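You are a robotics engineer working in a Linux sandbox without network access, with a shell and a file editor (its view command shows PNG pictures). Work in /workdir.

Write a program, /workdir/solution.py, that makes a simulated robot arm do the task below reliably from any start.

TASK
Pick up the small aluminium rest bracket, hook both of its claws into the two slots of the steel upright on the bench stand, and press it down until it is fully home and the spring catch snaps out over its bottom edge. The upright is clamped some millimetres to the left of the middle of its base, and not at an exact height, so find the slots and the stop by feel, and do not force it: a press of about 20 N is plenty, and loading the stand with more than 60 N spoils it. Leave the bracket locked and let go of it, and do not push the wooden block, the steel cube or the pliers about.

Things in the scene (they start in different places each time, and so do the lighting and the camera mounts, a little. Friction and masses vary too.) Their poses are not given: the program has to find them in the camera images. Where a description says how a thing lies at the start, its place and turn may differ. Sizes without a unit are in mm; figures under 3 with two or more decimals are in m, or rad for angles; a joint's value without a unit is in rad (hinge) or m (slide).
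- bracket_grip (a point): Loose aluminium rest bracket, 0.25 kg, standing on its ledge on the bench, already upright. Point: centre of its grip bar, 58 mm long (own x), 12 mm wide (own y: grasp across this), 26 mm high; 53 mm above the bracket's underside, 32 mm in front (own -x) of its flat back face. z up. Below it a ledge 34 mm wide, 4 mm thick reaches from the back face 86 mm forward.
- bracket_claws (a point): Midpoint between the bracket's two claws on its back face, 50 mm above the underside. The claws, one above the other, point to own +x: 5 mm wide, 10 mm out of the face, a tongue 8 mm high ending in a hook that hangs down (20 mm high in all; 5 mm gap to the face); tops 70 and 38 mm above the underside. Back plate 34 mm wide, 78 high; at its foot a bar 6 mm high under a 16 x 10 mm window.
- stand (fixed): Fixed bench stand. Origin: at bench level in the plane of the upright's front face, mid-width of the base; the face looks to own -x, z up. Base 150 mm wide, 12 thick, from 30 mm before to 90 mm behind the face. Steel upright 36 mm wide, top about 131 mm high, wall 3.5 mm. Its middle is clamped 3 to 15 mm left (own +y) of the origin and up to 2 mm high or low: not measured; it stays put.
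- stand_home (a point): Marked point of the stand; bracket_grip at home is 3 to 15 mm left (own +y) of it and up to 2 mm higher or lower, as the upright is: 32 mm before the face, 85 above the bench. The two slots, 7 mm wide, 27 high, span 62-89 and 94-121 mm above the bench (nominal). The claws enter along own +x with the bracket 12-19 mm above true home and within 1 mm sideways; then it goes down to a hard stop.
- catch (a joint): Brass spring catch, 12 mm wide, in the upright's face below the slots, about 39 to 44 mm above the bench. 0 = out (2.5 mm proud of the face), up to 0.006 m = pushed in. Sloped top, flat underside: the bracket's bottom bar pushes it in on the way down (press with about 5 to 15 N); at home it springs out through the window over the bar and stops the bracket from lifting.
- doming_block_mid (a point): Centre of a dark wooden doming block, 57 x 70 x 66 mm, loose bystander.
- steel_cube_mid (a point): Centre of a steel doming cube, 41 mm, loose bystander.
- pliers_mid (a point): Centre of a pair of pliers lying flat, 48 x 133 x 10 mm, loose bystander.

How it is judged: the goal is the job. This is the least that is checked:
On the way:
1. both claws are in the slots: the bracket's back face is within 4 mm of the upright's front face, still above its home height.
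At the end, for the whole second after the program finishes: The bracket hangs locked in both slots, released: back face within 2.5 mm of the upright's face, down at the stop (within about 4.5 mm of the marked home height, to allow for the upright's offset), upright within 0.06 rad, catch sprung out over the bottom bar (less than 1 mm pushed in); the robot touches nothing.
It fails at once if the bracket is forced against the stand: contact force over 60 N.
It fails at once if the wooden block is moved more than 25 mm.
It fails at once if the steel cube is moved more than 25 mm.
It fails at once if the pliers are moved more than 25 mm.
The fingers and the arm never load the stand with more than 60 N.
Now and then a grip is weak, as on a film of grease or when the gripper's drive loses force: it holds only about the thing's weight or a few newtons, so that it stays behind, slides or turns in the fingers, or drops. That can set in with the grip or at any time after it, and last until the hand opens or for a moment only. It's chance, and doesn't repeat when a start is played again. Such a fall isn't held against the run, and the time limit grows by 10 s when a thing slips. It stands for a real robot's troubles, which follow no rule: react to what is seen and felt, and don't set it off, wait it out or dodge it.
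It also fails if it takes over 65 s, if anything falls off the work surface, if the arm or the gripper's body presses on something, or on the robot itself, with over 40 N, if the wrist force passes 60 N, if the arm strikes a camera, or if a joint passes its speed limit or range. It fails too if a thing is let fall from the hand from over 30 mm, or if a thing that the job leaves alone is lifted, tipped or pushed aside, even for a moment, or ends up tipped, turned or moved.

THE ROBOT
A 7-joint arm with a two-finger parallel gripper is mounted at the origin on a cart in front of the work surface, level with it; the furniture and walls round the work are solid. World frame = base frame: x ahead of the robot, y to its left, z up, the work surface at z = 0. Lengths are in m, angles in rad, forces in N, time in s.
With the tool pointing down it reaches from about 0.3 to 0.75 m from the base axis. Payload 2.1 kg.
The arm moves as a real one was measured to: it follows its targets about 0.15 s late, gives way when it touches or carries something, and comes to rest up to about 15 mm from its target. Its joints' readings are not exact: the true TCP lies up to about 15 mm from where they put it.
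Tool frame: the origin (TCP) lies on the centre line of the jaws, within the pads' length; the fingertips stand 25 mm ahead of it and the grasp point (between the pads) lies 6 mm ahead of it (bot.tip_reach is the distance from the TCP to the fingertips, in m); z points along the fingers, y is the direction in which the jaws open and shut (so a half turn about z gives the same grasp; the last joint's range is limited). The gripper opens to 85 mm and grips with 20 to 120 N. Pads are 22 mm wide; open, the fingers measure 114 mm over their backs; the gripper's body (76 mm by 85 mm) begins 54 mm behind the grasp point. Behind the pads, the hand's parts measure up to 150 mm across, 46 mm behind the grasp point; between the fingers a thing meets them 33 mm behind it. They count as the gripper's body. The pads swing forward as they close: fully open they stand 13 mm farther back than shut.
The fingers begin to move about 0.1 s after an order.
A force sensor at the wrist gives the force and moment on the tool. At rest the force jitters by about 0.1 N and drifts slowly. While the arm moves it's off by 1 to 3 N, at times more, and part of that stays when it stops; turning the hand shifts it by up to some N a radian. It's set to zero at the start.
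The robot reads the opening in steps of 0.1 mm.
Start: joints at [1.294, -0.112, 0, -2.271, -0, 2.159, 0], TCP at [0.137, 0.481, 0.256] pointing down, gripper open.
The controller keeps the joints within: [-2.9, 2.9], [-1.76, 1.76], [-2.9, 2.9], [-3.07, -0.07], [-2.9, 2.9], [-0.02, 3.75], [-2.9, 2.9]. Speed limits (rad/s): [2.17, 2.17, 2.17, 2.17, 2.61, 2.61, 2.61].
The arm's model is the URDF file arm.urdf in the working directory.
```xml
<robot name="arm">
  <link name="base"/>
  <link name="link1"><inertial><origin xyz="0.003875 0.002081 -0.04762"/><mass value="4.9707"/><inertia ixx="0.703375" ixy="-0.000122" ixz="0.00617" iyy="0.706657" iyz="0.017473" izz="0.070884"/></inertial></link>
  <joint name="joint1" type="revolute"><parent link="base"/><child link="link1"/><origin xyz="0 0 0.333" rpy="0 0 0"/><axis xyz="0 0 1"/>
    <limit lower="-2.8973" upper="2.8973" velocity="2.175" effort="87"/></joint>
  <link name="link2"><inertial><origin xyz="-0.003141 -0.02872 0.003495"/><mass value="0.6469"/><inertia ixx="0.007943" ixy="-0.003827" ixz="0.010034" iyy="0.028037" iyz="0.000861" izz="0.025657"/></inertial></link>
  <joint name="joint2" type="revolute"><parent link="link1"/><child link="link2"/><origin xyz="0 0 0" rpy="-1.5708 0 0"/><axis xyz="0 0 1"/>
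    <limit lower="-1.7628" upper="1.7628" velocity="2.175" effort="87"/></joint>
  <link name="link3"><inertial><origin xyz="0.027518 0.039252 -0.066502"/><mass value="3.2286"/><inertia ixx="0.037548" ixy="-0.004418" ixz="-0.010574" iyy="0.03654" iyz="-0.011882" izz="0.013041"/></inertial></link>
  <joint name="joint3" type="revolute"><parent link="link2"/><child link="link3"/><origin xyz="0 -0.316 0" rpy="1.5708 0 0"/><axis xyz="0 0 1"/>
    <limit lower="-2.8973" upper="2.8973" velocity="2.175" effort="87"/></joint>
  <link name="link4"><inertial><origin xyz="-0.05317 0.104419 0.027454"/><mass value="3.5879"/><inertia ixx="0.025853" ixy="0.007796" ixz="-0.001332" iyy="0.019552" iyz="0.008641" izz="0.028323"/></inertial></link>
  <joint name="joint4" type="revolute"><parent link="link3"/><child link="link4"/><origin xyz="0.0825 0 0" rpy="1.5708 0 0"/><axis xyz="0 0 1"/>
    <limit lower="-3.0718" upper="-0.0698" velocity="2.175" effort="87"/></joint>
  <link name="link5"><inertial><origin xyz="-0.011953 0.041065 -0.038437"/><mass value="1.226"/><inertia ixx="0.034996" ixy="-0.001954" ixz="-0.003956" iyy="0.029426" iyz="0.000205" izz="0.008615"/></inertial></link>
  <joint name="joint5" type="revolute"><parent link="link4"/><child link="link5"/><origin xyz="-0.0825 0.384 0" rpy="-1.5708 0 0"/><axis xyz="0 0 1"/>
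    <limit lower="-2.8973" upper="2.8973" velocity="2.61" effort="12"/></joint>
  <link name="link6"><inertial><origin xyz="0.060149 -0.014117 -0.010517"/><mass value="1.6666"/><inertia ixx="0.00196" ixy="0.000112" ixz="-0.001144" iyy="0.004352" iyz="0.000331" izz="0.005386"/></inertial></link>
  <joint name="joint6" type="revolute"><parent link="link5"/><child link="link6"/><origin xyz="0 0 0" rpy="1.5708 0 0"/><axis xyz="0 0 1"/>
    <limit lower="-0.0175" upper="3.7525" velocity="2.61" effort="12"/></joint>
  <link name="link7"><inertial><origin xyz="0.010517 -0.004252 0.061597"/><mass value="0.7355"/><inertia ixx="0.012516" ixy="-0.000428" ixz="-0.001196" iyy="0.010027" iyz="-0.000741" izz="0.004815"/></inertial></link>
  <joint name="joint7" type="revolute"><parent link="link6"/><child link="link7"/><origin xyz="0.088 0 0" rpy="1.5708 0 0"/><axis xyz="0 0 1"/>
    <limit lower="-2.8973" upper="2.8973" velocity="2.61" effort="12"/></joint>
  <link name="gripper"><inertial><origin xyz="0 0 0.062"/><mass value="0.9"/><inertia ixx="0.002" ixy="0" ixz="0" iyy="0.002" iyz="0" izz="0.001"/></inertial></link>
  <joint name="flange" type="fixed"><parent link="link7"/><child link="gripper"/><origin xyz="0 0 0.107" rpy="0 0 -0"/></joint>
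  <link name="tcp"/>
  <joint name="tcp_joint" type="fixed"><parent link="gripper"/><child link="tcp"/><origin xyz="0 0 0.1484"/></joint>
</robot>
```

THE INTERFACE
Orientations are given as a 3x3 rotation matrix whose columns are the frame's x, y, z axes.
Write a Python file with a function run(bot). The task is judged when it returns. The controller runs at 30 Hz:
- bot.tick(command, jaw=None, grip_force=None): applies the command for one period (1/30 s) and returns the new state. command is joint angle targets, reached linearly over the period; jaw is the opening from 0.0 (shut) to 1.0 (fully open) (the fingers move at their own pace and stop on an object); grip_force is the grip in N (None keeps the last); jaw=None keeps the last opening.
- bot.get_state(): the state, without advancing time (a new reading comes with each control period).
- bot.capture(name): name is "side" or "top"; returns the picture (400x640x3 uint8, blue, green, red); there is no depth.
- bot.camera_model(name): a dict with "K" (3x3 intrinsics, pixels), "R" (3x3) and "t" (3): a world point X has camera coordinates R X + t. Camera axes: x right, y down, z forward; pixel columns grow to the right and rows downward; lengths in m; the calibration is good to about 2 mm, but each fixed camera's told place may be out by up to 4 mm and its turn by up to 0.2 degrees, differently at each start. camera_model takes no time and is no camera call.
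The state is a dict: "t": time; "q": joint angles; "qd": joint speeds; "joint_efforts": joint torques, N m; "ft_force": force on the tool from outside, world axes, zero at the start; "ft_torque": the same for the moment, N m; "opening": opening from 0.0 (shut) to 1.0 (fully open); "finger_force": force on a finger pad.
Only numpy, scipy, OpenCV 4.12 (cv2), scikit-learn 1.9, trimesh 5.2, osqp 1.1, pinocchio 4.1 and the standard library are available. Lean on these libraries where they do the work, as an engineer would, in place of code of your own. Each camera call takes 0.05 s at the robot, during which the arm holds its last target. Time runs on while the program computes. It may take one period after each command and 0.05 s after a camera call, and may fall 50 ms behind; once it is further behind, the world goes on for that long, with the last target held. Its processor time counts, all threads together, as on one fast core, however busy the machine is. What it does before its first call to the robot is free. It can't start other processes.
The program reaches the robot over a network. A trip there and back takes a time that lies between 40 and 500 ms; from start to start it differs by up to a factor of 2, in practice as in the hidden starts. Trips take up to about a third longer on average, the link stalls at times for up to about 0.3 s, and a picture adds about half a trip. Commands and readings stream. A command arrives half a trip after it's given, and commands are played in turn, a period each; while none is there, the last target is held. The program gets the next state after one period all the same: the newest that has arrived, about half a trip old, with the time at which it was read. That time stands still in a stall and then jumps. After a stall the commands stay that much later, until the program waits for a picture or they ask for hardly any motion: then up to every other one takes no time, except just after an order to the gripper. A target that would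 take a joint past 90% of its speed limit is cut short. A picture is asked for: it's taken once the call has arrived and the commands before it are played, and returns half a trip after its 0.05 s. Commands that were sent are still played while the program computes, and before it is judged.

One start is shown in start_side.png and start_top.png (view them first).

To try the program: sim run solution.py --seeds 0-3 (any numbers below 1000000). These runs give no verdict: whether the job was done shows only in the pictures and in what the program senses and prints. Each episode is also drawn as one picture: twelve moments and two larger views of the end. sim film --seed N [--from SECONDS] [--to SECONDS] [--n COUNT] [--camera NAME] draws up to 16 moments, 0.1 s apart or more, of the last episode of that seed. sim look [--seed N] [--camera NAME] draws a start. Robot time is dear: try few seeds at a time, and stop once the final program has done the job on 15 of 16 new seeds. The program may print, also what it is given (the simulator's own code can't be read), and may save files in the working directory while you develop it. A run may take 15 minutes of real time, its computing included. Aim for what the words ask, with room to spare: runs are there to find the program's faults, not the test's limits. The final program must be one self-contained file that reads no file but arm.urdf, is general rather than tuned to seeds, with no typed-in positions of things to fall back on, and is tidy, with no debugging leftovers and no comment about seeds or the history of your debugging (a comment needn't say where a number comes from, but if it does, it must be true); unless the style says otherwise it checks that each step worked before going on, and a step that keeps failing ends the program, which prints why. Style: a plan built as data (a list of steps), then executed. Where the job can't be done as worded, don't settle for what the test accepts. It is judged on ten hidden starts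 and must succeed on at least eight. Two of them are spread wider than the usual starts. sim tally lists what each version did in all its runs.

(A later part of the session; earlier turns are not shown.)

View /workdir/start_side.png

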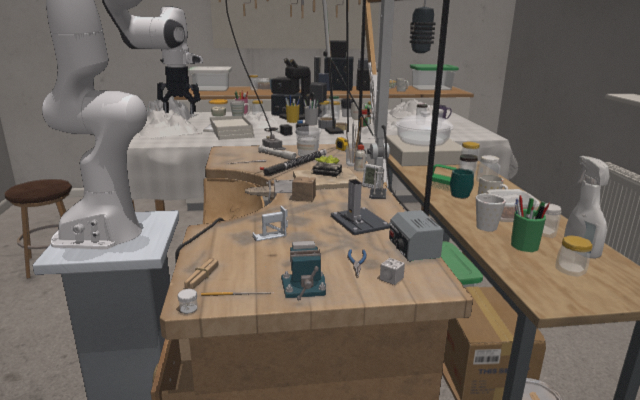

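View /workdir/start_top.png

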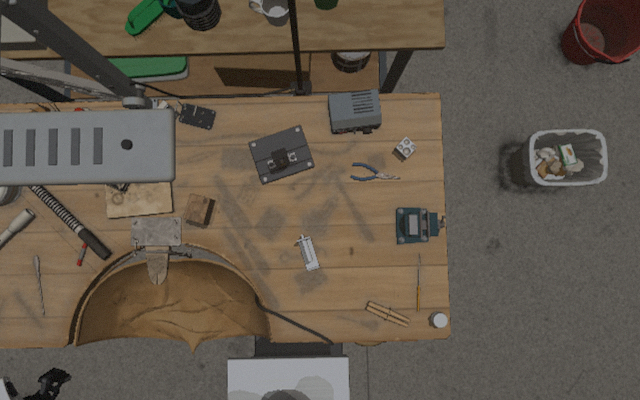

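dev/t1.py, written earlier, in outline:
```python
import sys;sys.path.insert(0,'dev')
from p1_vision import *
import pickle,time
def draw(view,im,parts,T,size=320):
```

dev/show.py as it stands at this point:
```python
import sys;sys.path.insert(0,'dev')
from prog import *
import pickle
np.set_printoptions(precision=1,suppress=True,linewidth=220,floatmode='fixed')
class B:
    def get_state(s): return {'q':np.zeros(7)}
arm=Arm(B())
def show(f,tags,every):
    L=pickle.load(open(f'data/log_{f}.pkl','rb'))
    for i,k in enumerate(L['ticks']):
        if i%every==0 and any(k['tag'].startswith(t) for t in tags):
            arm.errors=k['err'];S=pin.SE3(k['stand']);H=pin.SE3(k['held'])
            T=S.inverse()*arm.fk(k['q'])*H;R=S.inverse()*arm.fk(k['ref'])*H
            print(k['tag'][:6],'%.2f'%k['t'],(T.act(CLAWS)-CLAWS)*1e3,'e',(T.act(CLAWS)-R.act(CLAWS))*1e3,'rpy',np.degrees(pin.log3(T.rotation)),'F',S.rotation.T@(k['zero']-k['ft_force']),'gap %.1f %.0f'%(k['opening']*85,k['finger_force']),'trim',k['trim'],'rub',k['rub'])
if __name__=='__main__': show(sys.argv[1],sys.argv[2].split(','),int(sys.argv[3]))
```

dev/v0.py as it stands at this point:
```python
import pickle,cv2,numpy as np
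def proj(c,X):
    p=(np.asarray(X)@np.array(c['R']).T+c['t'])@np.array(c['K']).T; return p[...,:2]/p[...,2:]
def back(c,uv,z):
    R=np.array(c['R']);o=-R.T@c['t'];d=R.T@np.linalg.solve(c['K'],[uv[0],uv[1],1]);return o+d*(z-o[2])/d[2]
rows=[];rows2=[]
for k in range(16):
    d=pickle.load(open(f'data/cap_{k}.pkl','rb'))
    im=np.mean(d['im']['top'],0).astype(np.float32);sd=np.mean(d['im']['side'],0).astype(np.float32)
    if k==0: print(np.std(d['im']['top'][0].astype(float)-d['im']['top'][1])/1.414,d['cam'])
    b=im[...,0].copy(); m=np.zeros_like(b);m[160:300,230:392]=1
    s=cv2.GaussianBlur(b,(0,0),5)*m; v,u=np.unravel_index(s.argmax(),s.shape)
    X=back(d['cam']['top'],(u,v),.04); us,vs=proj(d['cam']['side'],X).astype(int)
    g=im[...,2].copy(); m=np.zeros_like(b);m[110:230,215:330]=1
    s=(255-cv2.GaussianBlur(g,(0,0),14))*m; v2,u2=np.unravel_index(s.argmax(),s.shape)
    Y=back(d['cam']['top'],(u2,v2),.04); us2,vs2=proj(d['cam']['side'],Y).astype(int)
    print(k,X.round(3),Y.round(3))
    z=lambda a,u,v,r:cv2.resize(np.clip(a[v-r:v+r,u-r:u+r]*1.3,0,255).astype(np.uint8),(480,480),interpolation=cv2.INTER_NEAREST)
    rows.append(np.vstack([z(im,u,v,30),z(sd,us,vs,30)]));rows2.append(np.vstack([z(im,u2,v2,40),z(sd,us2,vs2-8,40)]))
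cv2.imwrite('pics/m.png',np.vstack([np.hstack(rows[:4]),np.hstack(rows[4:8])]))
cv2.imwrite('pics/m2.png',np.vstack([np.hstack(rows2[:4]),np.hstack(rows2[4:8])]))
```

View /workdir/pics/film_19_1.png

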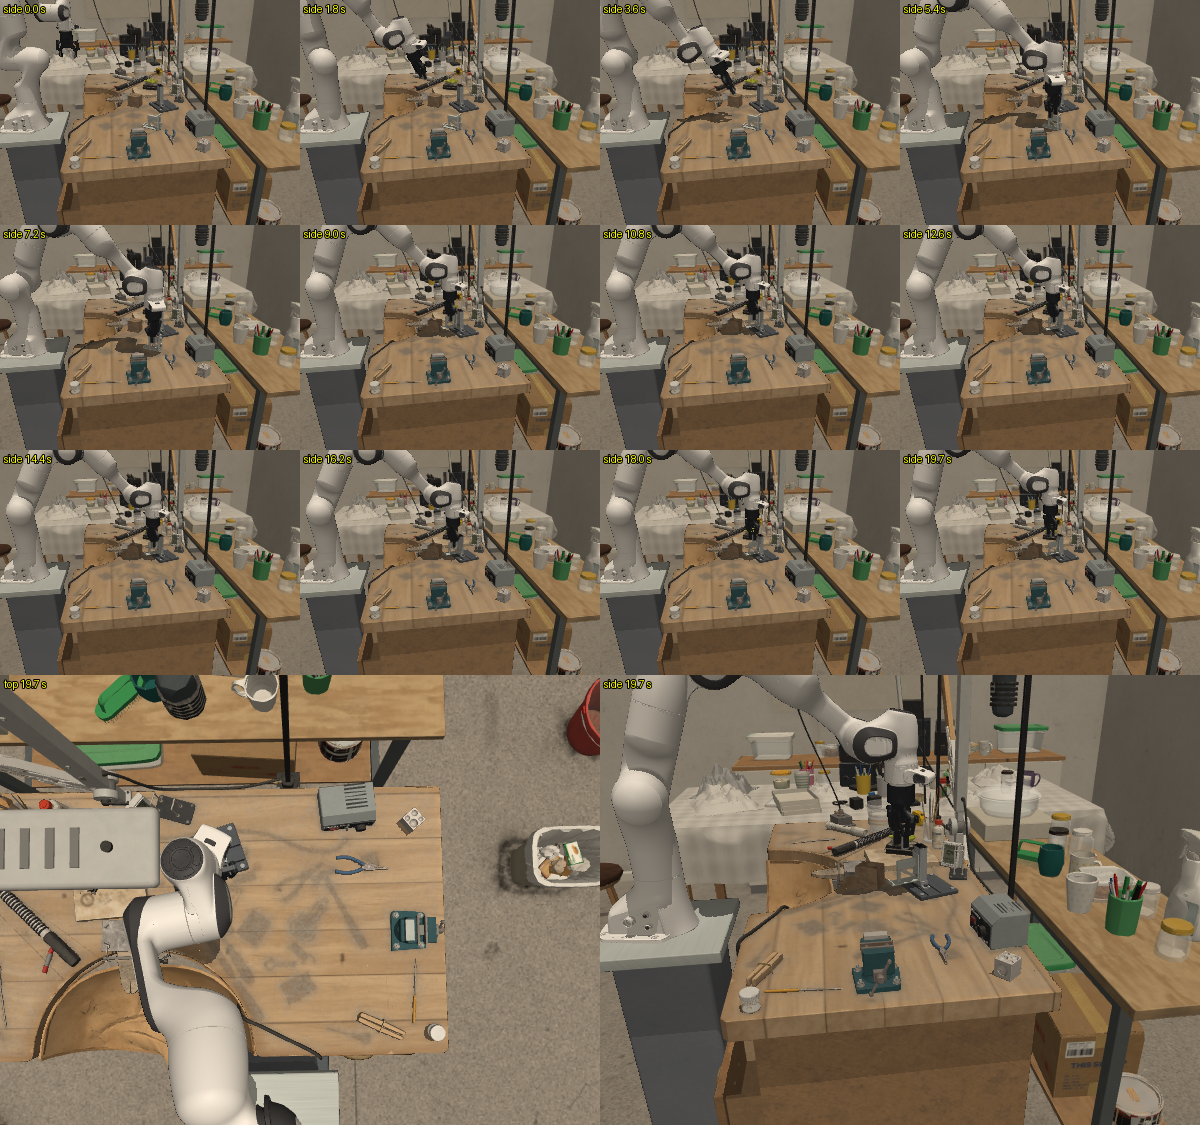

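```bash
cd /workdir; python3 dev/show.py 13061 find 1 | sed -n 14,30p | cut -c1-130; sim film --seed 0 --from 10 --to 11.5 --n 4; cat > dev/pics.py <<'E'
import sys;sys.path.insert(0,'dev')
from show import *
from t1 import draw
out=[]
for f in sys.argv[1:]:
    L=pickle.load(open(f'data/log_{f}.pkl','rb'));side=Camera(L['cam']['side']);top=Camera(L['cam']['top'])
    it,isd=(np.float32(L['pics'][i][1]) for i in(0,1));b=BenchMap(top,it);S=locate_stand(top,it,b);align_side_camera(side,isd,S)
    paint_out(side,isd,locate_standing_bracket(top,it,b),2)
    for n,im,i,tag in L['pics'][4:]:
        if n!='side':continue
        k=L['ticks'][min(i,len(L['ticks'])-1)];arm.errors=k['err'];tool=arm.fk(k['q']);E=tool*pin.SE3(k['held']);im=np.float32(im)
        v=View(side,im,E.act(MIDDLE),40,BRACKET_GREYS,[(hand_parts(k['opening']),tool)])
        gs=[E*pose(BAR,pitch=a)*pose(-BAR) for a in np.radians(np.arange(-40,41,5))]
        T=fit([v],BRACKET,gs,grid(.03,0,.04)@E.rotation.T,(0,2,4),MIDDLE)
        z=draw(v,im,BRACKET,T,480);cv2.putText(z,f+tag,(5,20),0,.6,(0,255,255),2);out.append(z)
while len(out)%4: out.append(out[0]*0)
cv2.imwrite('pics/m.png',np.vstack([np.hstack(out[i:i+4]) for i in range(0,min(8,len(out)),4)]))
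E
python3 dev/pics.py 13061 81551
```

View /workdir/pics/m.png

View /workdir/pics/film_19_0.png

```text
find_s 10.19 [-18.4   7.3  50.0] e [ 4.6 -1.2  2.5] rpy [-0.1 -0.5  0.0] F [ 0.4 -0.7 -0.3] gap 10.5 99 trim [ 0.1  0.2  0.5  0.3 
find_s 10.22 [-17.3   7.1  50.5] e [ 5.0 -1.4  3.0] rpy [-0.1 -0.6  0.0] F [ 0.7 -0.2 -0.3] gap 10.5 99 trim [ 0.1  0.2  0.5  0.3 
find_s 10.26 [-16.3   7.1  50.9] e [ 4.7 -1.4  3.4] rpy [-0.0 -0.6 -0.0] F [0.6 0.1 0.1] gap 10.5 99 trim [ 0.1  0.3  0.5  0.3  0.
find_s 10.29 [-15.5   7.2  51.1] e [ 4.2 -1.3  3.6] rpy [-0.0 -0.7 -0.0] F [-0.0  0.5 -0.3] gap 10.5 99 trim [ 0.1  0.4  0.5  0.3 
find_s 10.32 [-14.6   7.3  51.3] e [ 3.8 -1.2  3.8] rpy [ 0.0 -0.8 -0.1] F [ 0.0 -0.1 -0.1] gap 10.5 99 trim [ 0.1  0.5  0.5  0.2 
find_s 10.36 [-13.5   7.4  51.3] e [ 3.8 -1.1  3.8] rpy [ 0.0 -0.8 -0.1] F [0.2 0.1 0.0] gap 10.5 99 trim [ 0.1  0.6  0.5  0.2  0.
find_s 10.39 [-12.3   7.5  51.3] e [ 4.0 -1.0  3.8] rpy [ 0.1 -0.9 -0.1] F [ 0.4 -0.5  0.1] gap 10.5 99 trim [ 0.1  0.8  0.6  0.2 
find_s 10.43 [-10.9   7.5  51.2] e [ 4.6 -1.0  3.7] rpy [ 0.1 -0.9 -0.2] F [ 0.0 -0.4 -0.3] gap 10.5 99 trim [ 0.1  0.9  0.6  0.2 
find_s 10.46 [-9.5  7.5 51.0] e [ 5.1 -1.0  3.5] rpy [ 0.1 -1.0 -0.2] F [ 0.2 -0.0  0.2] gap 10.5 98 trim [ 0.1  1.0  0.6  0.2  0.
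find_s 10.49 [-8.4  7.4 50.7] e [ 5.1 -1.1  3.2] rpy [ 0.1 -1.0 -0.2] F [ 4.0  0.0 -1.7] gap 10.5 98 trim [ 0.0  1.1  0.6  0.2  0.
find_s 10.53 [-8.3  7.3 50.0] e [ 3.9 -1.2  2.5] rpy [ 0.1 -0.9 -0.2] F [ 2.8  0.4 -0.5] gap 11.5 31 trim [ 0.0  1.2  0.6  0.2  0.
find_s 10.56 [-7.5  7.5 49.6] e [ 3.4 -1.0  2.1] rpy [ 0.1 -0.9 -0.2] F [ 1.1 -0.2 -0.6] gap 11.6 21 trim [ 0.0  1.2  0.6  0.2  0.
find_s 10.59 [-6.3  7.7 49.4] e [ 3.1 -0.8  1.9] rpy [ 0.1 -0.9 -0.2] F [ 5.6 -0.4 -3.0] gap 10.0 103 trim [ 0.0  1.3  0.6  0.2  0
find_s 10.62 [-6.4  7.6 48.7] e [ 2.0 -0.9  1.2] rpy [ 0.1 -0.7 -0.2] F [ 5.1  0.3 -0.7] gap 10.0 102 trim [ 0.0  1.4  0.6  0.3  0
find_s 10.66 [-6.2  7.7 48.3] e [ 2.1 -0.8  0.8] rpy [ 0.0 -0.6 -0.2] F [ 6.7  0.4 -1.9] gap 10.0 103 trim [ 0.0  1.4  0.6  0.3  0
find_s 10.69 [-6.2  7.8 47.9] e [ 1.3 -0.7  0.4] rpy [-0.0 -0.4 -0.2] F [ 6.8  0.3 -1.7] gap 10.0 103 trim [ 0.0  1.4  0.7  0.3  0
find_s 10.72 [-6.2  7.9 47.7] e [ 0.1 -0.8  0.2] rpy [-0.1 -0.3 -0.1] F [ 7.7  0.8 -1.6] gap 10.0 103 trim [ 0.0  1.4  0.7  0.3  0
picture: /workdir/pics/part_0_0.png
```

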